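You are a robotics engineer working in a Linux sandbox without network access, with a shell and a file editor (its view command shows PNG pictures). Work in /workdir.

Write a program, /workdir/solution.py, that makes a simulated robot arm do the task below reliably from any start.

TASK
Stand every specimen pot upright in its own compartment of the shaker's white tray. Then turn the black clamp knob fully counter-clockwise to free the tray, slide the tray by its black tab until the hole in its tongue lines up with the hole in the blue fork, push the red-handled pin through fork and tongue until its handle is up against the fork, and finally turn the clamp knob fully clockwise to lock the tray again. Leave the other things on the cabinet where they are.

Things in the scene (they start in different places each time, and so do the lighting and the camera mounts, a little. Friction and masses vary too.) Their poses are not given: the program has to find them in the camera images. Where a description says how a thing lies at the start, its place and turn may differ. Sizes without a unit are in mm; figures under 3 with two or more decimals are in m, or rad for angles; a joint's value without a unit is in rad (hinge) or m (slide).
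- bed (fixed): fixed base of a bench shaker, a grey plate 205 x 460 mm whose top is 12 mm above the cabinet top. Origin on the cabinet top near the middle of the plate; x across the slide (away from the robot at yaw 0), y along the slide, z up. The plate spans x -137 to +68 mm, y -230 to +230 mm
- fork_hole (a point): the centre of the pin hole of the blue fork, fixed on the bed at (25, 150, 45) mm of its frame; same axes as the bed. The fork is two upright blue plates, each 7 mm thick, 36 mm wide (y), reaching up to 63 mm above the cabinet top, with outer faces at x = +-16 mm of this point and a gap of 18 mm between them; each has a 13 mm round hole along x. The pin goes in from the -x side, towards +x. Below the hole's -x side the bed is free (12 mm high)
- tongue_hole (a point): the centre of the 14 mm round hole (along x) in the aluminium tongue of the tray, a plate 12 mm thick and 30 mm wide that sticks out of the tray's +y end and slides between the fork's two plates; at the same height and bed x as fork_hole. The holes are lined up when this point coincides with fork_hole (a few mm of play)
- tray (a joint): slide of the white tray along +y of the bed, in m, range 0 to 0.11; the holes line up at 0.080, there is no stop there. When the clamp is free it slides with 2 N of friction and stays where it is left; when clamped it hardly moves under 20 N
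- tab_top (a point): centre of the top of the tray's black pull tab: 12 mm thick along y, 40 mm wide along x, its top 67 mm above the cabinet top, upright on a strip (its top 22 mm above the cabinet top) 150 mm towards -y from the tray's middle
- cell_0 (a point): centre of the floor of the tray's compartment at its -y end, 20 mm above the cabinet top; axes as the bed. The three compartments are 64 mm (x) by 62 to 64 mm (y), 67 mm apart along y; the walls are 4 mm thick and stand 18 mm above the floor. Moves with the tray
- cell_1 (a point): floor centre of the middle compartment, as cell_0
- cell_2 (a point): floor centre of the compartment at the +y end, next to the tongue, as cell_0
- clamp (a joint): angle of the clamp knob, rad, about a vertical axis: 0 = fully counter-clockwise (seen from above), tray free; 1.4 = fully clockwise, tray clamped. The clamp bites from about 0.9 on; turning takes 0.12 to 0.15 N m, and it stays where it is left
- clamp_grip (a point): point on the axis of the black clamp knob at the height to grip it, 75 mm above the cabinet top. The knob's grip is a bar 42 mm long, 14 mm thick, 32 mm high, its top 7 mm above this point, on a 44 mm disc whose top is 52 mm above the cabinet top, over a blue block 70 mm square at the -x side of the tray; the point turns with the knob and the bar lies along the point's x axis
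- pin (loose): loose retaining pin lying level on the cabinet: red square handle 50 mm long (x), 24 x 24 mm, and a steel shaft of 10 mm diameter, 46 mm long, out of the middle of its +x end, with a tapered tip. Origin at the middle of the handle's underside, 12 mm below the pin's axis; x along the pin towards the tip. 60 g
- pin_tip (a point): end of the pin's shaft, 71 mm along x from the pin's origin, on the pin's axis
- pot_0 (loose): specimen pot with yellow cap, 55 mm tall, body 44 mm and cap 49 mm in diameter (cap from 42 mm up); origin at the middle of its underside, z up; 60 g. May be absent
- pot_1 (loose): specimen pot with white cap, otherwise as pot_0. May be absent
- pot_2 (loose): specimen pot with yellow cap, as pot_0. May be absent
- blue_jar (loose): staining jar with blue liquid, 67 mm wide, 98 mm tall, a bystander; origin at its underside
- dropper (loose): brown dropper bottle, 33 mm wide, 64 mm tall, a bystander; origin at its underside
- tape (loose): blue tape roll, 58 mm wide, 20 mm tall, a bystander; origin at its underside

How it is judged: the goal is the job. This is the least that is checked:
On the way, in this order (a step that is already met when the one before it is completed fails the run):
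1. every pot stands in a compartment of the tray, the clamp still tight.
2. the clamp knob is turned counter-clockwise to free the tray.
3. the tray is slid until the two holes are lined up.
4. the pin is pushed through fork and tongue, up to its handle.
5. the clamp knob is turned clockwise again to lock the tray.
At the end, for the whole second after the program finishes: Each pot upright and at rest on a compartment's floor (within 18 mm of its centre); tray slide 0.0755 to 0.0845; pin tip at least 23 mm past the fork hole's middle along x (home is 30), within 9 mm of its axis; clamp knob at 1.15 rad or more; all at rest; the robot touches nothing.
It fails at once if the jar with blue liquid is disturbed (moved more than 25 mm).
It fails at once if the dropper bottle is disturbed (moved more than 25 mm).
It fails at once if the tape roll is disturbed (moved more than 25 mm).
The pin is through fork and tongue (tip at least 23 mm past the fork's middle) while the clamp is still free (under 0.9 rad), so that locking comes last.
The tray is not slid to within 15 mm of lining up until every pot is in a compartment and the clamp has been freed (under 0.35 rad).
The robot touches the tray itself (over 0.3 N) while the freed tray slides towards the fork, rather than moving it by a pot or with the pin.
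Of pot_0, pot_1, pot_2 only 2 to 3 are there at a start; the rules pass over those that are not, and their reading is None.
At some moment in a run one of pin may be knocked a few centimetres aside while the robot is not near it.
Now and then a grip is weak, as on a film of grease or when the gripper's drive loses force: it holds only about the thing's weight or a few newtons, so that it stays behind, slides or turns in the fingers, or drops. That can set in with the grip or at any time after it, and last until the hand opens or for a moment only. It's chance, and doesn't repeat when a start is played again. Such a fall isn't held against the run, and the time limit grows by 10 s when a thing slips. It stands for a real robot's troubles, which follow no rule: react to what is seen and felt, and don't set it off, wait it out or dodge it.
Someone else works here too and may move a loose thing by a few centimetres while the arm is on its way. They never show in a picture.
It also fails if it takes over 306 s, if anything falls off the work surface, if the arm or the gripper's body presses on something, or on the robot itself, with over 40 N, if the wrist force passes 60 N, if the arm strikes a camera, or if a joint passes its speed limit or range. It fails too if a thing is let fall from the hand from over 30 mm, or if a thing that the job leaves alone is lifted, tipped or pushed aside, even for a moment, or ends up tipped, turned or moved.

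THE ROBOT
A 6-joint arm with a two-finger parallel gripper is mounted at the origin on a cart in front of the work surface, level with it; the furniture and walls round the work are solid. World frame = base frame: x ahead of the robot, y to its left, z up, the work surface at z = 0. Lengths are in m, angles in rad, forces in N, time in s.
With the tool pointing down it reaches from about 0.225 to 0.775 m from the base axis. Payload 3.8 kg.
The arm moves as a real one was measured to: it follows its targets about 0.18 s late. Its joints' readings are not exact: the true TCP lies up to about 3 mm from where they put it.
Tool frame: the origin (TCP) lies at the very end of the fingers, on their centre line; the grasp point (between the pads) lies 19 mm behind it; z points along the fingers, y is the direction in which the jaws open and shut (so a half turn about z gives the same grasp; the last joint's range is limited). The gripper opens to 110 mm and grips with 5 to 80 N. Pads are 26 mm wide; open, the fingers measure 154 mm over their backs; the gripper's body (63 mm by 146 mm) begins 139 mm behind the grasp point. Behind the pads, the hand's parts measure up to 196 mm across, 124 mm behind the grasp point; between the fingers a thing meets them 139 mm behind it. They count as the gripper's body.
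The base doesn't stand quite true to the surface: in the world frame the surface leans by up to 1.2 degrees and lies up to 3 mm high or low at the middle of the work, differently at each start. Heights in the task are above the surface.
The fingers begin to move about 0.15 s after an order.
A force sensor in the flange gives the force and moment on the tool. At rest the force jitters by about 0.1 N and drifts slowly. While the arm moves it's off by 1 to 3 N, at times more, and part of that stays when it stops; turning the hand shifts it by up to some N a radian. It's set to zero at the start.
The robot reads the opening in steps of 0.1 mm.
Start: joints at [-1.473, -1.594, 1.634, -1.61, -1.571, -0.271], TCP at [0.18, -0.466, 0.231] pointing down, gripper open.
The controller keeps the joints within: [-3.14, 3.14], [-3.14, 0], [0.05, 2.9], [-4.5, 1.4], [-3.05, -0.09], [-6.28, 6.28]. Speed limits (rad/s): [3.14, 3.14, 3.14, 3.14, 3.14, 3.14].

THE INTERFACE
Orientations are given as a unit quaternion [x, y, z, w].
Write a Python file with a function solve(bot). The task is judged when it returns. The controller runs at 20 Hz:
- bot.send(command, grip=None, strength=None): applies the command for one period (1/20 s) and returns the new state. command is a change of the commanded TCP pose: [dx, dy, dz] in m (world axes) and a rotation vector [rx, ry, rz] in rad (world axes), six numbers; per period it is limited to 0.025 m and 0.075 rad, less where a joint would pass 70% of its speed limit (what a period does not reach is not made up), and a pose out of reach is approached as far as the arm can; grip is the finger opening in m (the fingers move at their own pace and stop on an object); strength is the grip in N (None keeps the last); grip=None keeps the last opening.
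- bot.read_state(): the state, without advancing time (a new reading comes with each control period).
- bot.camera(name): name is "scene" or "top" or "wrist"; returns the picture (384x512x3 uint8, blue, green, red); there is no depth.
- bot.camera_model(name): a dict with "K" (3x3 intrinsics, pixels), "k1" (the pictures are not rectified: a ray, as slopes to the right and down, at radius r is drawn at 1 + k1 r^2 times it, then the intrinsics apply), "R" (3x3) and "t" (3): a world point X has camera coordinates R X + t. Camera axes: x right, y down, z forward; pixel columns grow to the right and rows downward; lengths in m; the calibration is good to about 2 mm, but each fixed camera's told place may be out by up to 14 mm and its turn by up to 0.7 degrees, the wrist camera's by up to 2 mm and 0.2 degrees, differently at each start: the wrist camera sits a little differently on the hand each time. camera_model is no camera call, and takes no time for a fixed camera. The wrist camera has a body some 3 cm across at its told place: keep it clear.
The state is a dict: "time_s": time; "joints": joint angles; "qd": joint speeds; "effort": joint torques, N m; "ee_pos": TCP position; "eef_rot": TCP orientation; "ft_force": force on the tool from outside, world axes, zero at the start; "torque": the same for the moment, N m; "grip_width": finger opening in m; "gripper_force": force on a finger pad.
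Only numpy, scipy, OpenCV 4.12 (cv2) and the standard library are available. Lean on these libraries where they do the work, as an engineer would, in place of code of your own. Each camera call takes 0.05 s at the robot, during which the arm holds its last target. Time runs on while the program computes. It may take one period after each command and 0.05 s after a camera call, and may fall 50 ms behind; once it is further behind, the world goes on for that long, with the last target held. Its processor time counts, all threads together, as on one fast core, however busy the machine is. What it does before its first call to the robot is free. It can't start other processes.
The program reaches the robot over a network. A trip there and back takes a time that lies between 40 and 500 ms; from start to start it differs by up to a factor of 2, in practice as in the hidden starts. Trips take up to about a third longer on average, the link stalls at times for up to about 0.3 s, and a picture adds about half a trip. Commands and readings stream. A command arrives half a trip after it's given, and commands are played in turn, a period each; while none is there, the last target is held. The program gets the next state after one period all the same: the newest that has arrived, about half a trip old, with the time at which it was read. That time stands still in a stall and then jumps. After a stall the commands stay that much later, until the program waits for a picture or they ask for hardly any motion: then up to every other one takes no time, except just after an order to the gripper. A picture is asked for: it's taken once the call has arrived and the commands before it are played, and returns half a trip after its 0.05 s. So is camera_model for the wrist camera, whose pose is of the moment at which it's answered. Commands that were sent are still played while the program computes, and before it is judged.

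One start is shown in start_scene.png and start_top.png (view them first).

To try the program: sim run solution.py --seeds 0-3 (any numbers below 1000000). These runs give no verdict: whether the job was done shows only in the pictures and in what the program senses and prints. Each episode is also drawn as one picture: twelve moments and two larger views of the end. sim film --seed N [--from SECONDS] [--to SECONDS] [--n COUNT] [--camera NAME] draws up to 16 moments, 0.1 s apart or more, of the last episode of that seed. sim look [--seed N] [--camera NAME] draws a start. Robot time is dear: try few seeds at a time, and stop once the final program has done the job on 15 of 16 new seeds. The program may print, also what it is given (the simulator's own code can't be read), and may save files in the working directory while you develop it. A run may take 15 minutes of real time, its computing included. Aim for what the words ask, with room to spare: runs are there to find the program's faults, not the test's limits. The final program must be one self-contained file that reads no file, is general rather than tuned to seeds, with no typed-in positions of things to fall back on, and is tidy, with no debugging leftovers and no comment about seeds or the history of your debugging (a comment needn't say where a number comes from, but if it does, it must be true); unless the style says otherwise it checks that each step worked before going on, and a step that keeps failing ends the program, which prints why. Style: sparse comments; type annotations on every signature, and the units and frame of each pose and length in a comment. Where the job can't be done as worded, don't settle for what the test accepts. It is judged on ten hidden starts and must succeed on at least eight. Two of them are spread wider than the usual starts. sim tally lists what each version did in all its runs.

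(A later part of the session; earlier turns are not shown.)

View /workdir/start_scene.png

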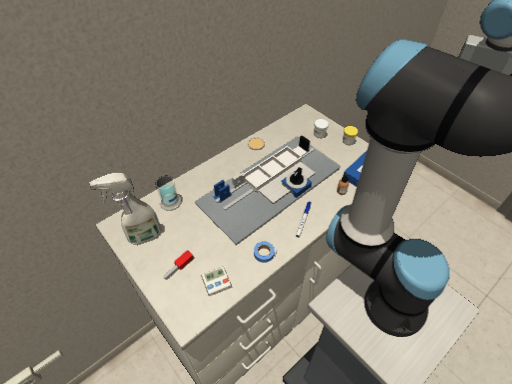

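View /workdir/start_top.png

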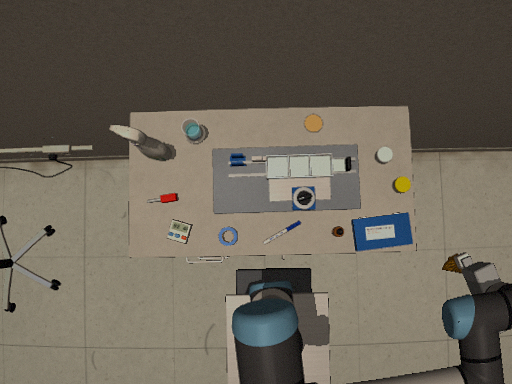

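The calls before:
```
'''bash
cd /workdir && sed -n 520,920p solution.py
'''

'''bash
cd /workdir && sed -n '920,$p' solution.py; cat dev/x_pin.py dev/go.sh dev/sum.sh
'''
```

```text
    # The rim is chamfered; the lighting decides which of its two edges shows.
    rims = [rim_edges(radius, POT_HEIGHT, 72) for radius in (CAP_RADIUS, CAP_RADIUS - MM)]
    fits = [fit_edges([view], lambda eye: rim, pose_of(pot), (0.003, 0.003), (4, 3))
            for pot in peaks(points, score, 0.35, 0.01)[:3] for rim in rims]
    best = max(fits, key=lambda fit: fit.support, default=None)
    return best.pose[:3, 3] if best and best.support > least else None


def find_fallen_pot(views: Sequence[View], near: Array, others: Sequence[Array]) -> Fit:
    """Pose of the middle of a pot in any attitude near a point, apart from the standing `others`."""
    centres = np.vstack([grid((*near[:2], z), (0.045, 0.045), 2.5 * MM) for z in np.arange(0.022, 0.1, 0.005)])
    free = np.ones(centres.shape[:2], bool)
    for other in others:
        free &= np.linalg.norm((centres - other)[..., :2], axis=-1) > 0.035
    attitudes = [flat_pose((0, 0, 0), yaw) @ pose_of((0, 0, 0), (0, tilt, 0))
                 for tilt, count in zip(np.radians([0, 20, 40, 57, 74, 90, 108]), (1, 8, 16, 24, 24, 24, 24))
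                 for yaw in np.linspace(0, 2 * np.pi, count, endpoint=False)]
    middle = centres.mean(axis=(0, 1))
    scores = np.zeros((len(attitudes), *centres.shape[:2]), np.float32)
    for view in views:
        # The search is made at half the picture's size.
        small = cv2.resize(np.where(view.clear[..., None], view.image, np.nan), None, fx=0.5, fy=0.5)
        field, places = edge_field(small, 0.8, 0.03), np.float32(view.project(centres) / 2 - 0.25)
        for score, attitude in zip(scores, attitudes):
            local = view.within(pose_of(middle) @ attitude)
            edges = pot_outline(local.eye())
            pixels, normals = project_edges(local, edges)
            columns, rows = np.clip(np.rint((pixels - view.project(middle)) / 2).astype(int) + 30, 0, 60).T
            template = np.zeros((61, 61), complex)
            template[rows, columns] = (normals[:, 1] + 1j * normals[:, 0]) ** 2
            score += free * cv2.remap(match_edges(field, template), places, None, cv2.INTER_LINEAR)
    fits = []
    for index in np.argsort(-scores.max(axis=(1, 2)))[:10]:
        centre = centres[np.unravel_index(scores[index].argmax(), free.shape)]
        fits.append(fit_edges(views, pot_outline, pose_of(centre) @ attitudes[index],
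                              (0.004, 0.004, 0.004, 0.15, 0.15), (5, 3, 2)))
    return max(fits, key=lambda fit: fit.support)


def find_newcomers(before: View, after: View, known: Sequence[Array], near: Array) -> list[Array]:
    """Places away from the `known` pots at which new edges have appeared, likeliest first."""
    step = 2.5 * MM
    points = grid((0, 0, 0.04), CABINET, step)
    old, new = (view.sample(points) for view in (before, after))
    changed = np.nan_to_num(np.abs(np.log((new + 12) / (old + 12))).max(axis=-1))
    changed = ramp(cv2.GaussianBlur(changed, (0, 0), 0.8), 0.07, 0.2)
    fresh = np.abs(edge_field(new, 0.8, 0.05)) * changed * (cv2.dilate(redness(new), np.ones((41, 41))) < 0.5)
    for pot in known:
        fresh[np.linalg.norm((points - pot)[..., :2], axis=-1) < 0.036] = 0
    radius = np.linalg.norm(grid((0, 0, 0), (0.035, 0.035), step), axis=-1)
    nearness = 1 / (1 + (np.linalg.norm((points - near)[..., :2], axis=-1) / 0.3) ** 2)
    return peaks(points, cover(fresh, radius < 0.035) * nearness, 0.08, 0.06)


def in_fork(pin: Array) -> bool:
    """Whether the shaft, seen from above, reaches into the fork along its hole."""
    shoulder, tip = apply(pin, [(HANDLE[1], 0, 0), PIN_TIP])
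    return (abs(yaw_of(pin)) < 0.25 and abs(shoulder[1] - FORK_HOLE[1]) < 0.009
            and shoulder[0] < FORK_FACE + 0.012 and tip[0] > FORK_FACE + 0.005)


def faces_fork(pin: Array) -> bool:
    """Whether the pin is over the bed in front of the fork, its tip towards it."""
    return abs(yaw_of(pin)) < 0.5 and bool(inside(APRON, pin[:3, 3]))


def staged(pin: Array) -> bool:
    return faces_fork(pin) and abs(yaw_of(pin)) < 0.2 and bool((np.abs(pin[:3, 3] - PIN_STAGE) < 0.015).all())


def pin_height(pin: Array) -> float:
    """z of the pin's origin, from what it rests on at this place."""
    return PIN_HOME[2] if in_fork(pin) else BED_TOP * inside(PLATE, pin[:3, 3])


def fit_pin(view: View, guess: Array, doubt: Vector, reaches: Vector, shaft: bool = False) -> Fit:
    """An added channel of redness lets the handle's edges outweigh those of shadows."""
    red = cv2.GaussianBlur(redness(view.image), (0, 0), 0.7)
    return fit_edges([replace(view, image=np.dstack([view.image, 255 * red]))], pin_outline(guess, shaft),
                     guess, doubt, reaches)


def shaft_contrast(view: View, pin: Array) -> float:
    """How strongly a round rod's shading shows along the whole place of the pin's shaft."""
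    strip = view.sample(apply(pin, grid(PIN_TIP - (0.022, 0, 0), (0.016, 0.008), 0.5 * MM)))
    slopes = np.nan_to_num(np.diff(np.log(strip.mean(axis=-1) + 12), axis=1))
    across = np.median(cv2.GaussianBlur(slopes, (0, 0), 1), axis=0)
    return float(np.sqrt(np.maximum(across, 0).sum() * np.maximum(-across, 0).sum()))


def find_pin(view: View, near: Array) -> Fit | None:
    """The pin near a point; its shaft tells which way it points, unless the fork hides it."""
    rough, score = match_pin(view, near, (0.11, 0.11))
    if score < 0.35:
        return None
    sight = view.eye() - apply(rough, (0, 0, HANDLE[5]))
    fits = []
    for turn in (0, np.pi):
        pin = rough @ flat_pose((0, 0, 0), turn)
        pin = shifted(pin, *sight * (pin_height(pin) - pin[2, 3]) / sight[2])
        sway = (0.1, 0.03) if in_fork(pin) else (0, 0)
        fits.append(fit_pin(view, pin, (0.008, 0.005, 0, *sway, 0.1), (12, 5, 2)))
    return max(fits, key=lambda fit: (in_fork(fit.pose), shaft_contrast(view, fit.pose)))


def knob_angle(view: View, centre: Array) -> float:
    """Clamp angle (0 free, 1.4 tight), from the white line on the knob's bar; NaN if it isn't seen."""
    line = grid((MARK[:2].mean(), 0, MARK[5]), (0.007, 0.004), 0.5 * MM)

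    def ridge(pose: Array) -> float:
        level = np.nan_to_num(view.sample(apply(pose, line)).mean(axis=-1))
        return float((level[:, 8] - np.maximum(level[:, 2], level[:, -3])).mean())

    poses = [flat_pose(centre, FREE_YAW - angle) for angle in np.arange(-0.2, CLAMP_TIGHT + 0.2, 0.02)]
    best = max(poses, key=ridge)
    if ridge(best) < 15:
        return np.nan
    fit = fit_edges([view], lambda eye: top_edges(MARK, MM), best, (MM, MM, 0, 0, 0, 0.1), (2, 2))
    return wrap(FREE_YAW - yaw_of(fit.pose))


def find_clutter(view: View) -> Array:
    """Points of the strongly coloured things on the cabinet, for the fingers to keep off."""
    points = grid((0, 0, 0.025), CABINET, 4 * MM)
    colours = view.sample(points)
    brown = (colours[..., 2] > 2 * colours[..., 0]) & (colours[..., 2] > 1.5 * colours[..., 1])
    mask = ((blueness(colours) > 0.9) | brown).astype(np.uint8)
    return points[cv2.morphologyEx(mask, cv2.MORPH_OPEN, np.ones((2, 2), np.uint8)) > 0]


def find_bottle(view: View) -> Array | None:
    """Middle of the tall spray bottle's foot, from the dark green on its label."""
    points = grid((0, 0, 0.05), CABINET, 3 * MM)
    colours = view.sample(points)
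    blue, green, red = np.moveaxis(np.log(colours + 12), -1, 0)
    dark = green < np.nanpercentile(green, 90) - 0.55
    jar = cv2.dilate(np.float32((green - red > 0.2) & ~dark), np.ones((15, 15)))
    label = ramp(green - red, 0.04, 0.2) * (green > blue) * dark * (1 - jar)
    found = peaks(points, cover(label, np.ones((25, 25))), 0.02)
    if not found:
        return None
    behind = (found[0] - view.eye()) * (1, 1, 0)
    return found[0] * (1, 1, 0) + 0.025 * behind / np.linalg.norm(behind)


def find_wall(view: View, bed: Array) -> float:
    """World x at which the light cabinet top ends at the dark wall; `view` is in the world frame."""
    points = grid(bed[:3, 3] + (0.2, 0, 0), (0.12, 0.3), 3 * MM)
    level = np.nanmedian(view.sample(points)[..., 2], axis=1)
    return float(points[2 + (level[:-4] - level[4:]).argmax(), 0, 0])


# ---------------------------------------------------------------- the arm

class Arm:
    """Moves the hand and takes pictures, in the working frame `frame` (a world pose)."""

    def __init__(self, bot: Any) -> None:
        self.bot = bot
        self.frame = np.eye(4)
        self.state = bot.read_state()
        self.start = self.target = self.measured()  # first and commanded TCP pose, world frame
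        self.last_held = np.zeros(3)  # where the pads last pressed on something
        self.strength = LOOSE_GRIP
        self.gains = np.ones(3, np.float32)
        self.lens = bot.camera_model("wrist")
        self.mount = self.camera_of(self.lens) @ self.target  # tool frame to camera frame

    @staticmethod
    def camera_of(model: dict[str, Any]) -> Array:
        return np.block([[np.array(model["R"]), np.reshape(model["t"], (3, 1))], [np.eye(4)[3]]])

    def measured(self) -> Array:
        """TCP pose as read, world frame."""
        return pose_of(self.state["ee_pos"], Rotation.from_quat(self.state["eef_rot"]).as_rotvec())

    @property
    def pose(self) -> Array:
        return np.linalg.inv(self.frame) @ self.measured()

    @property
    def width(self) -> float:
        return float(self.state["grip_width"])

    def send(self, target: Array, **gripper: float) -> None:
        turn = Rotation.from_matrix(target[:3, :3] @ self.target[:3, :3].T).as_rotvec()
        self.state = self.bot.send(np.r_[target[:3, 3] - self.target[:3, 3], turn], **gripper)
        self.target = target
        if not self.empty() and self.state["gripper_force"] > 0.5:
            self.last_held = self.pose[:3, 3]

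    def path(self, goal: Array, speed: float, spin: float) -> list[Array]:
        """World poses, a period apart. The yaw never crosses LOWEST_YAW, to spare the last joint."""
        ends = []
        for pose in (self.target, goal):
            angles = (Rotation.from_matrix(pose[:3, :3]) * DOWN).as_euler("ZYX")
            ends.append(np.r_[pose[:3, 3], wrap(angles[0], LOWEST_YAW), angles[1:]])
        change = ends[1] - ends[0]
        cruise = max(np.linalg.norm(change[:3]) / speed, np.linalg.norm(change[3:]) / spin)
        ease = np.hanning(3 + int(min(speed / 0.02, 10)))
        rates = np.convolve(np.ones(int(cruise / PERIOD) + 1), ease[1:-1])
        stops = ends[0] + np.outer(np.cumsum(rates) / rates.sum(), change)
        turns = (Rotation.from_euler("ZYX", stops[:, 3:]) * DOWN).as_rotvec()
        return [pose_of(stop[:3], turn) for stop, turn in zip(stops, turns)]

    def arrived(self) -> bool:
        miss = np.linalg.inv(self.target) @ self.measured()
        return (np.linalg.norm(miss[:3, 3]) < 0.3 * MM and np.abs(miss[:3, :3] - np.eye(3)).max() < 0.001
                and np.abs(self.state["qd"]).max() < 0.012)

    def move(self, goal: Array, speed: float = 0.28, spin: float = 1.1, limit: float = np.inf,
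             wait: bool = True) -> bool:
        """Go straight to the TCP pose `goal`. False if a force of `limit` stopped the hand first."""
        rest = np.array(self.state["ft_force"])
        path = self.path(self.frame @ goal, speed, spin)
        for count, target in enumerate(path + path[-1:] * (30 if wait else 0)):
            self.send(target)
            if np.linalg.norm(self.state["ft_force"] - rest) > limit:
                self.move(self.pose, speed=0.1)
                return False
            if count > len(path) and self.arrived():
                break
        return True

    def travel(self, goal: Array, height: float = TRAVEL_HEIGHT) -> None:
        """Go to `goal`, crossing with the TCP at `height` or above."""
        here = np.linalg.inv(self.frame) @ self.target
        for pose in (here, goal):
            if pose[2, 3] < height - MM:
                self.move(shifted(pose, dz=height - pose[2, 3]), wait=False)
        self.move(goal)

    def open(self, width: float, wait: bool = True) -> None:
        for _ in range(60 if wait else 1):
            self.send(self.target, grip=width)
            if abs(self.width - width) < 2 * MM:
                return

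    def grasp(self, width: float) -> bool:
        """Close the fingers; True if they grip a thing of the given width firmly."""
        widths = [self.width]
        for _ in range(60):
            self.send(self.target, grip=0.0, strength=self.strength)
            widths.append(self.width)
            stopped = self.empty() or self.state["gripper_force"] > 0.3
            if stopped and len(widths) > 8 and np.ptp(widths[-7:]) < 0.25 * MM:
                break
        return self.holds(width) and self.firm()

    def take(self, width: float, opening: float, strength: float = LOOSE_GRIP) -> bool:
        """Grasp, and grasp again from `opening` while the grip feels weak."""
        self.strength = strength
        for _ in range(3):
            if self.grasp(width):
                return True
            if not self.holds(width):
                break
            self.open(opening)
        return False

    def holds(self, width: float) -> bool:
        """Whether a thing of this width is between the pads, which give by a few mm."""
        return -8 * MM < self.width - width < 4 * MM

    def empty(self) -> bool:
        return self.width < 4 * MM

    def firm(self) -> bool:
        return self.state["gripper_force"] > 0.7 * self.strength

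    def lift(self, height: float, width: float) -> bool:
        """Raise the gripped thing until the TCP is at `height`; put it back if the grip gives."""
        start = self.pose
        self.move(backed(start, height - start[2, 3]), speed=0.15)
        if self.holds(width) and self.firm():
            return True
        if not self.empty():
            self.set_down(start)
        return False

    def set_down(self, seat: Array) -> None:
        """Lower the held thing until it touches, which is expected at the TCP pose `seat`."""
        last_stop = np.inf
        for above, speed in ((0.028, 0.1), (0.003, 0.035), (-0.001, 0.008)):
            while not self.move(shifted(seat, dz=above), speed=speed, limit=5):
                # An early touch counts only if it is felt twice at the same height.
                stop = self.pose[2, 3] - seat[2, 3]
                if stop < 4 * MM or stop > last_stop - 2 * MM:
                    return
                last_stop, speed = stop, 0.02

    def look(self) -> View:
        """A wrist picture; the arm must be at rest."""
        image = self.bot.camera("wrist") * self.gains
        self.send(self.target)
        view = make_view(image, self.lens, self.mount @ np.linalg.inv(self.pose))
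        mask_fingers(view, self.pose, self.width)
        return view


# ---------------------------------------------------------------- the job

class Job:
    def __init__(self, bot: Any) -> None:
        self.bot = bot
        self.arm = Arm(bot)
        self.top_lens = bot.camera_model("top")
        self.top_camera = Arm.camera_of(self.top_lens)  # working frame to camera frame
        self.tray = 0.0  # y of the tray's middle
        self.wall = np.inf  # world x
        self.bottle: Array | None = None  # middle of the spray bottle's foot
        self.loaded = False

    def run(self) -> None:
        overview = self.survey()
        # The pin goes onto the bed at once, as a knock could send it off the cabinet or out of reach.
        self.fetch_pin(self.search_pin(overview))
        self.load_pots(overview)
        self.fetch_pin(pose_of(PIN_STAGE))
        self.turn_knob(0.0)
        self.slide_tray()
        self.insert_pin()
        self.turn_knob(CLAMP_TIGHT)

    def overview(self) -> View:
        return make_view(self.bot.camera("top") * self.arm.gains, self.top_lens, self.top_camera)

    def side_view(self) -> View:
        """A picture of the scene camera, in the world frame."""
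        lens = self.bot.camera_model("scene")
        return make_view(self.bot.camera("scene"), lens, Arm.camera_of(lens))

    def survey(self) -> View:
        """Make the bed frame the working frame, and calibrate both cameras on the shaker.

        Returns the top picture of the start.
        """
        arm = self.arm
        top, side = self.overview(), self.side_view()
        bed, score = match_bed(top, (0.5, 0, 0), (0.3, 0.45), np.radians(np.arange(-36, 37, 2)))
        if score < 1.2:
            raise Failure("the shaker is not in the top picture")
        tray = match_tray(top.within(bed))
        fit = fit_edges([top], shaker_outline(tray, False), bed, (0.01, 0.01, 0, 0, 0, 0.03, 0.01), (3, 2, 1.5))
        self.tray, arm.frame, top = tray + fit.slide, fit.pose, top.within(fit.pose)
        self.top_camera, arm.gains = top.camera, white_balance(top, self.tray)

        views = []
        for position, yaw in (((-0.1, -0.09, 0.19), np.pi), ((-0.08, 0.08, 0.17), np.pi),
                              ((0.02, -0.11, 0.17), 0), ((0.02, 0.09, 0.19), 0)):
            arm.move(hand_pose(position, yaw))
            views.append(arm.look())
        fit = calibrate(views[:2], views[2:], self.tray)
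        if fit.support < 0.75:
            raise Failure("the wrist pictures don't match the shaker")
        self.tray += fit.slide
        arm.frame, arm.mount = arm.frame @ fit.pose, fit.mount @ arm.mount
        self.wall = find_wall(top.within(np.linalg.inv(arm.frame)), arm.frame)
        side = side.within(arm.frame)
        self.bottle = find_bottle(replace(side, image=side.image * white_balance(side, self.tray)))
        return replace(top, image=top.image * arm.gains)

    def sight(self, view: View, point: Array) -> tuple[Array, float]:
        """Where a point of the bed lies by this picture, and y of the tray's middle on the bed."""
        fit = fit_edges([view], shaker_outline(self.tray, self.loaded, point), np.eye(4),
                        (0.002, 0.002, 0, 0, 0, 0, 0.003), (5, 3, 2))
        return apply(fit.pose, point), self.tray + fit.slide

    def wall_gap(self, tcp: Array) -> float:
        return self.wall - apply(self.arm.frame @ tcp, HAND_CORNERS)[:, 0].max()

    # Pots

    def cell(self, index: int) -> Array:
        return np.array([0, self.tray + (index - 1) * CELL_PITCH, CELL_FLOOR])

    def loose_pots(self, overview: View) -> list[Array]:
        pots = [pot for pot in find_pots(overview) if not inside(POTS_BOX, pot - (0, self.tray, 0), 0.01)]
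        return sorted(pots, key=np.linalg.norm)

    def load_pots(self, first: View) -> None:
        """`first` is the top picture of the start."""
        overview, pots = first, self.loose_pots(first)
        if len(pots) not in (2, 3):
            raise Failure(f"{len(pots)} pots seen instead of two or three")
        # The far compartment comes first, so that no pot is carried over another.
        empty, seated = list(reversed(range(len(pots)))), []
        for _ in range(len(pots) + TRIES):
            if len(pots) < len(empty):
                self.recover_pot(find_newcomers(first, overview, seated + pots, self.arm.last_held),
                                 seated + pots)
            elif (grip := self.approach_pot(pots, find_clutter(overview))) is None:
                self.recover_pot(pots[:1], seated + pots[1:])
            elif self.pick_pot(grip) and self.place_pot(empty[0]):
                seated.append(self.cell(empty.pop(0)))
                pots.pop(0)
                if not empty:
                    self.loaded = True
                    return
                continue
            # With the arm back at its start, a top picture differs from the first only in what has moved.
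```

```text
            # With the arm back at its start, a top picture differs from the first only in what has moved.
            self.arm.travel(np.linalg.inv(self.arm.frame) @ self.arm.start, 0.15)
            overview = self.overview()
            pots = self.loose_pots(overview)
        raise Failure("not every pot could be stood in a compartment")

    def crosswise(self) -> float:
        """The nearer hand yaw at which the jaws work across the tray."""
        return np.copysign(np.pi / 2, wrap(yaw_of(self.arm.pose), LOWEST_YAW))

    def jaw_yaw(self, pot: Array, others: list[Array], clutter: Array) -> float:
        """The hand's yaw that leaves most room round the fingers and keeps it off the wall."""
        tab = top_edges(TAB, 4 * MM)[:, :3] + (0, self.tray, 0)
        obstacles = np.vstack([clutter, tab, KNOB + circle(0.035, 24)]
                              + [other + circle(CAP_RADIUS, 24) for other in others])

        def room(yaw: float) -> float:
            local = np.abs(apply(np.linalg.inv(flat_pose(pot, yaw)), obstacles))
            beside = np.abs(local[:, :2] - (0, POT_OPENING / 2 + 0.004)) - (0.013, 0.012)
            fingers = np.linalg.norm(np.maximum(beside, 0), axis=1).min()
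            return min(fingers, self.wall_gap(hand_pose(pot, yaw)), 0.025) + 0.002 * abs(yaw)

        return max(np.radians(np.arange(-90, 91, 5)), key=room)

    def approach_pot(self, pots: list[Array], clutter: Array) -> Array | None:
        """Hover over the first pot until two pictures agree on its place; the TCP pose to grip it.

        The places in `pots` are updated with what is seen on the way.
        """
        arm = self.arm
        arm.open(0.11, wait=False)
        pot, yaw, low = pots[0], self.jaw_yaw(pots[0], pots[1:], clutter), False
        for _ in range(6):
            if low:
                arm.open(POT_OPENING, wait=False)
                arm.move(hand_pose(pot + (0, 0, 0.085), yaw))
            else:
                arm.travel(hand_pose(pot + (0, 0, 0.15), yaw))
            view = arm.look()
            seen = find_cap(view, pot, 0.06, pots[1:])
            if seen is None:
                if not low:
                    return None
                low = False
                continue
            moved = np.linalg.norm(seen - pot) > 0.007
            pot = pots[0] = seen
            if low and not moved:
                return hand_pose(pot + (0, 0, POT_HOLD), yaw)
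            for index in range(1, len(pots)):
                other = find_cap(view, pots[index], 0.05, pots[:index] + pots[index + 1:], least=0.75)
                if other is not None and np.linalg.norm(other - pots[index]) > 0.007:
                    pots[index], moved = other, True
            if moved:
                yaw = self.jaw_yaw(pot, pots[1:], clutter)
            low = True
        return None

    def pick_pot(self, grip: Array) -> bool:
        arm = self.arm
        if (arm.move(grip, speed=0.04, limit=6) and arm.take(2 * CAP_RADIUS, POT_OPENING)
                and arm.lift(CARRY_HEIGHT + POT_HOLD, 2 * CAP_RADIUS)):
            return True
        arm.open(POT_OPENING)
        return False

    def place_pot(self, index: int) -> bool:
        """Put the held pot into a compartment; True if it is then seen standing there."""
        arm = self.arm
        seat = hand_pose(self.cell(index) + (0, 0, POT_HOLD), self.crosswise())
        arm.move(shifted(seat, dz=CARRY_HEIGHT - CELL_FLOOR), speed=0.22)
        if arm.empty():
            return False
        arm.set_down(seat)
        arm.open(0.062)
        # A white cap is faint on the tray; from a second place the hand's shadow falls differently.
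        for dy in (0, -0.05):
            arm.move(shifted(seat, dy=dy, dz=0.13 - POT_HOLD))
            arm.open(0.08)
            if find_cap(arm.look(), self.cell(index), 0.013) is not None:
                return True
        return False

    def recover_pot(self, places: list[Array], standing: list[Array]) -> None:
        """Look for a dropped pot at the likeliest places and stand it on the bed."""
        arm = self.arm
        arm.open(0.11, wait=False)
        for place in places[:3]:
            views = []
            for offset in ((0.05, -0.07), (-0.01, 0.03), (0.05, 0.11)):
                tcp = np.r_[place[:2] + offset, 0.16]
                tcp[0] -= max(0, apply(arm.frame, tcp)[0] + 0.08 - self.wall)
                arm.travel(hand_pose(np.minimum(tcp, (np.inf, PLATE[3], np.inf)), 0), 0.16)
                views.append(arm.look())
            fit = find_fallen_pot(views, place, standing)
            if fit.support > 0.55:
                self.right_pot(fit.pose)
                return

    def right_pot(self, pot: Array) -> None:
        """Grip the pot whose middle is at the pose `pot`, and lean the hand over to stand it up."""
        arm = self.arm
        axis = pot[:3, 2]
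        tilt = np.arccos(axis[2])
        heading = np.arctan2(axis[1], axis[0]) if tilt > 0.2 else np.pi / 2
        point = apply(pot, (0, 0, 0.01)) - (0, 0, 0.01)
        point[2] = max(point[2], BED_TOP + 3 * MM)
        # With the camera on the cap's side it ends up on top, and the hand can lean further.
        for yaw, most in ((heading + np.pi, np.radians(70)), (heading, np.radians(58))):
            grip = hand_pose(point, yaw)
            if self.wall_gap(grip) > -0.01 and apply(grip, HAND_CORNERS)[:, 1].max() < PLATE[3] + 0.04:
                break
        else:
            raise Failure("a pot has dropped where there is no room for the hand")
        arm.open(0.064, wait=False)
        arm.travel(shifted(grip, dz=0.05))
        if not arm.move(grip, speed=0.03, limit=6):
            arm.move(shifted(arm.pose, dz=2 * MM))
        if arm.take(2 * CAP_RADIUS, 0.064):
            # The hand in a frame at the pot's middle whose y points to where the cap leans.
            hand = np.linalg.inv(flat_pose(pot[:3, 3], heading - np.pi / 2)) @ arm.pose
            lean = min(tilt, most)
            height = POT_HEIGHT / 2 * np.cos(tilt - lean) + BODY_RADIUS * np.sin(tilt - lean)
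            seat = pose_of(POT_STAGE + (0, 0, height), (lean, 0, 0)) @ hand
            if arm.lift(0.13, 2 * CAP_RADIUS):
                arm.move(pose_of((*POT_STAGE[:2], 0.13)) @ hand, speed=0.2, wait=False)
                arm.move(shifted(seat, dz=0.13 - seat[2, 3]))
                arm.set_down(seat)
        arm.open(POT_OPENING)
        arm.move(shifted(arm.pose, dz=0.14 - arm.pose[2, 3]), speed=0.15)

    # Clamp and tray

    def turn_knob(self, goal: float) -> None:
        """Turn the clamp to its stop at the angle `goal`, and see that it is there."""
        arm = self.arm
        past_stop = goal + np.copysign(0.05, goal - CLAMP_TIGHT / 2)
        angle = CLAMP_TIGHT - goal
        arm.open(0.05, wait=False)
        for _ in range(TRIES):
            arm.travel(hand_pose(KNOB + (0, 0, 0.135), FREE_YAW - angle))
            view = arm.look()
            centre, _ = self.sight(view, KNOB)
            angle = knob_angle(view, centre)
            if np.isnan(angle):
                angle = CLAMP_TIGHT / 2
                continue
            if abs(angle - goal) < 0.06:
                return
            grip = centre + (0, 0, KNOB_HOLD)
            arm.move(hand_pose(grip + (0, 0, 0.035), FREE_YAW - angle))
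            if (arm.move(hand_pose(grip, FREE_YAW - angle), speed=0.06, limit=8)
                    and arm.take(0.014, 0.03, KNOB_GRIP)):
                arm.move(hand_pose(grip, FREE_YAW - past_stop), spin=0.6, limit=30)
                angle = goal
            arm.open(0.05)
        raise Failure(f"the clamp knob is not seen to reach {goal} rad")

    def lined_up(self) -> bool:
        return abs(self.tray - TRAY_HOME) < 2.5 * MM

    def tray_shortfall(self) -> float:
        """Look at fork and tongue; how far the tray still has to slide along y."""
        self.arm.travel(hand_pose((-0.045, FORK_HOLE[1] - 0.025, TRAVEL_HEIGHT), np.pi))
        _, self.tray = self.sight(self.arm.look(), FORK_HOLE)
        return TRAY_HOME - self.tray

    def find_tab(self) -> Array:
        """Look down at the tab, which updates the tray's place; the TCP pose to grip it."""
        point = np.array([0, self.tray + TAB_Y, TAB_HOLD])
        yaw = np.pi if self.wall_gap(hand_pose(point, np.pi)) > 0.015 else 0.0
        self.arm.travel(hand_pose((*point[:2], TRAVEL_HEIGHT), yaw))
        view = self.arm.look()
        rough = self.tray = match_tray(view)
        tab, self.tray = self.sight(view, np.array([0, rough + TAB_Y, TAB_HOLD]))
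        return hand_pose(tab + (0, self.tray - rough, 0), yaw)

    def slide_tray(self) -> None:
        arm = self.arm
        aim = TRAY_HOME + 0.6 * MM  # the pads give under the tray's friction
        arm.open(0.036, wait=False)
        grip = self.find_tab()
        for _ in range(TRIES):
            arm.move(shifted(grip, dz=0.035))
            if arm.move(grip, speed=0.06, limit=8) and arm.take(0.012, 0.036):
                arm.move(shifted(grip, dy=aim - self.tray), speed=0.04, limit=15)
                self.tray += arm.pose[1, 3] - grip[1, 3]
            arm.open(0.036)
            grip = self.find_tab()
            if self.lined_up():
                shortfall = self.tray_shortfall()
                if abs(shortfall) < 1.2 * MM:
                    return
                aim += shortfall
                grip = self.find_tab()
        raise Failure("the holes of tongue and fork do not line up")

    # Pin

    def search_pin(self, overview: View | None = None) -> Array:
        """Rough pose of the pin in a top picture; without one, the arm moves aside to take it."""
        if overview is None:
            self.arm.travel(hand_pose((-0.05, -0.2, 0.15), np.pi / 2))
            overview = self.overview()
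        pin, score = match_pin(overview, (0, 0, 0), CABINET)
        if score < 0.3:
            raise Failure("the pin is not on the cabinet")
        return pin

    def pin_grip(self, pin: Array) -> Array:
        """TCP pose on the handle.

        In front of the fork the camera goes over the tip; elsewhere it stays on the robot's side.
        Near the spray bottle the camera goes on the far side from it, and the hand leans away.
        """
        point = apply(pin, (-2 * MM, 0, PIN_HOLD))
        if faces_fork(pin):
            return hand_pose(point, yaw_of(pin) + np.pi)
        yaw, lean = wrap(2 * yaw_of(pin)) / 2, np.zeros(3)
        if self.bottle is not None:
            away = (point - self.bottle) * (1, 1, 0)
            distance = np.linalg.norm(away)
            lean = np.cross((0, 0, 1), away / distance) * np.interp(distance, (0.09, 0.15), (0.38, 0))
            if distance < 0.18 and np.cos(yaw - np.arctan2(away[1], away[0])) > 0.3:
                yaw += np.pi
        grip = pose_of(point, lean) @ hand_pose((0, 0, 0), yaw)
        # Leaning lowers one corner of the fingertips.
        return shifted(grip, dz=0.8 * np.abs(grip[2, :2]) @ (0.013, PIN_OPENING / 2))

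    def approach_pin(self, pin: Array) -> Array | None:
        """Hover over the pin expected at `pin` until two pictures agree on its pose."""
        arm = self.arm
        low = False
        for _ in range(6):
            grip = self.pin_grip(pin)
            if not low or abs(wrap(yaw_of(grip) - yaw_of(arm.pose))) > 0.2:
                self.cross_to(backed(grip, 0.125))
            arm.open(PIN_OPENING if low else 0.06)
            if low:
                arm.move(backed(grip, 0.05))
            fit = find_pin(arm.look(), pin[:3, 3])
            if fit is None or fit.support < 0.45:
                if not low:
                    return None
                low = False
                continue
            if low and np.linalg.norm(apply(pin, PIN_TIP) - apply(fit.pose, PIN_TIP)) < 0.008:
                return fit.pose
            pin, low = fit.pose, not low
        return None

    def cross_to(self, goal: Array, speed: float = 0.28) -> None:
        """Travel to `goal`, leaving and entering the spray bottle's surroundings on the robot's side."""
        arm = self.arm
        here = backed(arm.pose, max(0, TRAVEL_HEIGHT - arm.pose[2, 3]))
        arm.move(here, wait=False)
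        if self.bottle is not None:
            for pose in (here, goal):
                gap = (pose[:3, 3] - self.bottle)[:2]
                if np.linalg.norm(gap) < 0.19 and not inside(PLATE, pose[:3, 3]):
                    arm.move(shifted(pose, dx=min(0, -0.17 - gap[0])), speed=speed, wait=False)
        arm.move(goal, speed=speed)

    def locate_pin(self, expected: Array | None) -> Array:
        """Hover close over the pin, wherever it is; its pose."""
        for _ in range(3):
            pin = self.approach_pin(self.search_pin() if expected is None else expected)
            if pin is not None:
                return pin
            expected = None
            self.cross_to(hand_pose((*PIN_STAGE[:2], TRAVEL_HEIGHT), yaw_of(self.arm.pose)))
        raise Failure("the wrist camera does not find the pin")

    def take_pin(self, pin: Array) -> bool:
        arm = self.arm
        if not arm.move(self.pin_grip(pin), speed=0.035, limit=6):
            arm.move(backed(arm.pose, 3 * MM))
        return arm.take(0.024, PIN_OPENING)

    def fetch_pin(self, expected: Array | None) -> None:
        """See that the pin lies on the bed in front of the fork, out of the tray's way."""
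        for _ in range(TRIES):
            expected = pin = self.locate_pin(expected)
            if staged(pin):
                return
            if self.take_pin(pin):
                expected = self.stage_pin(pin)
            self.arm.open(PIN_OPENING)
        raise Failure("the pin could not be laid in front of the fork")

    def insert_pin(self) -> None:
        expected = pose_of(PIN_STAGE)
        lifts = iter(MM * np.array([0, 0, 1.5, -1.5]))
        for _ in range(TRIES + 2):
            expected = pin = self.locate_pin(expected)
            if in_fork(pin) and pin[0, 3] > PIN_HOME[0] - 2.5 * MM:
                return
            if self.take_pin(pin):
                if in_fork(pin):
                    expected = self.push_pin(PIN_HOME[0] - pin[0, 3])
                elif staged(pin):
                    expected = self.thread_pin(pin, next(lifts, 0.0))
                else:
                    expected = self.stage_pin(pin)
            self.arm.open(PIN_OPENING)
            if not self.lined_up():
                self.slide_tray()
        raise Failure("the pin does not go through fork and tongue")

    def stage_pin(self, pin: Array) -> Array | None:
        """Lay the pin, gripped at `pin`, on the bed in front of the fork. Returns where it should be."""
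        arm = self.arm
        along = np.cos(yaw_of(pin) - yaw_of(arm.pose)) > 0
        rest = hand_pose(PIN_STAGE + (-2 * MM, 0, arm.pose[2, 3] - pin[2, 3]), 0 if along else np.pi)
        if not arm.lift(TRAVEL_HEIGHT, 0.024):
            return pin
        # The hand turns only once it is over the bed.
        self.cross_to(hand_pose((*PIN_STAGE[:2], TRAVEL_HEIGHT), yaw_of(arm.pose)), speed=0.22)
        arm.move(shifted(rest, dz=TRAVEL_HEIGHT - rest[2, 3]))
        if arm.empty():
            return None
        arm.set_down(rest)
        return pose_of(PIN_STAGE)

    def thread_pin(self, pin: Array, lift: float) -> Array:
        """Lift the pin, gripped at `pin` on the bed, and push it in. Returns where it should be."""
        arm = self.arm
        start = arm.pose
        ready = pose_of(PIN_HOME + (-0.058, 0, lift))
        grip = hand_pose(ready[:3, 3] + (-2 * MM, 0, start[2, 3] - BED_TOP), np.pi)
        arm.move(shifted(start, dz=grip[2, 3] - start[2, 3]), speed=0.06, wait=False)
        arm.move(grip, speed=0.1)
        view = arm.look()
        held = fit_pin(view, ready, (0.003, 0.002, 0, 0, 0.03, 0.02), (5, 3, 2), shaft=True)
        hole, self.tray = self.sight(view, FORK_HOLE)
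        if arm.holds(0.024) and arm.firm() and held.support > 0.4 and self.lined_up():
            miss = hole - apply(held.pose, PIN_TIP)
            arm.move(shifted(grip, dy=miss[1]), speed=0.03)
            depth = miss[0] + PIN_HOME[0] + PIN_TIP[0] - FORK_HOLE[0]
            if arm.move(shifted(arm.pose, dx=depth - 0.012), speed=0.015, limit=10):
                return self.push_pin(0.012)
        if not arm.empty():
            arm.move(grip, speed=0.04)
            arm.move(shifted(start, dz=0.028), speed=0.1)
            arm.set_down(start)
        return pin

    def push_pin(self, depth: float) -> Array:
        """Push the gripped pin on by `depth`, until its handle meets the fork."""
        self.arm.move(shifted(self.arm.pose, dx=depth + 3 * MM), speed=0.008, limit=6)
        return pose_of(PIN_HOME)


def solve(bot: Any) -> None:
    try:
        Job(bot).run()
    except Failure as failure:
        print(f"Stopped: {failure}")
    else:
        print("Done: pots loaded, tray slid home, pinned and clamped")

import random
_sp=Job.stage_pin;_tp=Job.thread_pin;_c=[0,0]
def _drop(arm,cond):
    snd=arm.send;done=[]
    def send(t,**g):
        if (done or cond((np.linalg.inv(arm.frame)@t)[:3,3])) and len(done)<12:
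            done.append(1);g=dict(grip=.03 if len(done)<8 else 0.)
        snd(t,**g)
    arm.send=send;return snd
def _stage(self,pin):
    _c[0]+=1
    if _c[0]>1: return _sp(self,pin)
    yd=random.uniform(.17,pin[1,3]);print('drop y',round(yd,3));snd=_drop(self.arm,lambda p:p[1]<yd and p[2]>.1);r=_sp(self,pin);self.arm.send=snd;return r
def _thread(self,pin,l):
    _c[1]+=1
    if _c[1]>1: return _tp(self,pin,l)
    xd=random.uniform(-.072,-.035);print('drop x',round(xd,3));snd=_drop(self.arm,lambda p:p[0]>xd);r=_tp(self,pin,l);self.arm.send=snd;return r
Job.stage_pin=_stage;Job.thread_pin=_thread
def _run(self):
    self.fetch_pin(self.search_pin(self.survey()));self.turn_knob(0.);self.slide_tray();self.insert_pin()
Job.run=_run
#!/bin/bash
# usage: go.sh seeds [extra]
cd /workdir; mkdir -p runs; cat solution.py dev/wrap.py $2 > dev/run.py
sim run dev/run.py --seeds $1 | tee runs/last.out
awk '/^seed [0-9]+:/{s=$2;sub(":","",s)} /^ +key /{print s,$2}' runs/last.out | while read s k; do mv runs/$k.txt runs/s$s.txt; mv runs/$k.pkl runs/s$s.pkl; done
cd /workdir; python3 dev/pk.py $(for s in $@; do [ -f runs/s$s.pkl ] && echo $s; done)
for s in $@; do echo "== $s: $(grep calibrate runs/s$s.txt | sed 's/.*sup/sup/') shortfall $(grep shortfall runs/s$s.txt | awk '{printf "%s ",$4}') knob $(grep knob_angle runs/s$s.txt | awk '{printf "%s ",$4}')"; grep -E "approach_pin|grasp -> False|p.._pot -> False|place_pot -> False|approach_pot -> None|fallen|stage_pin -> None|move -> False" runs/s$s.txt | grep -v -E "move -> False w=(4[3-6]|2[2-5])"; done
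```

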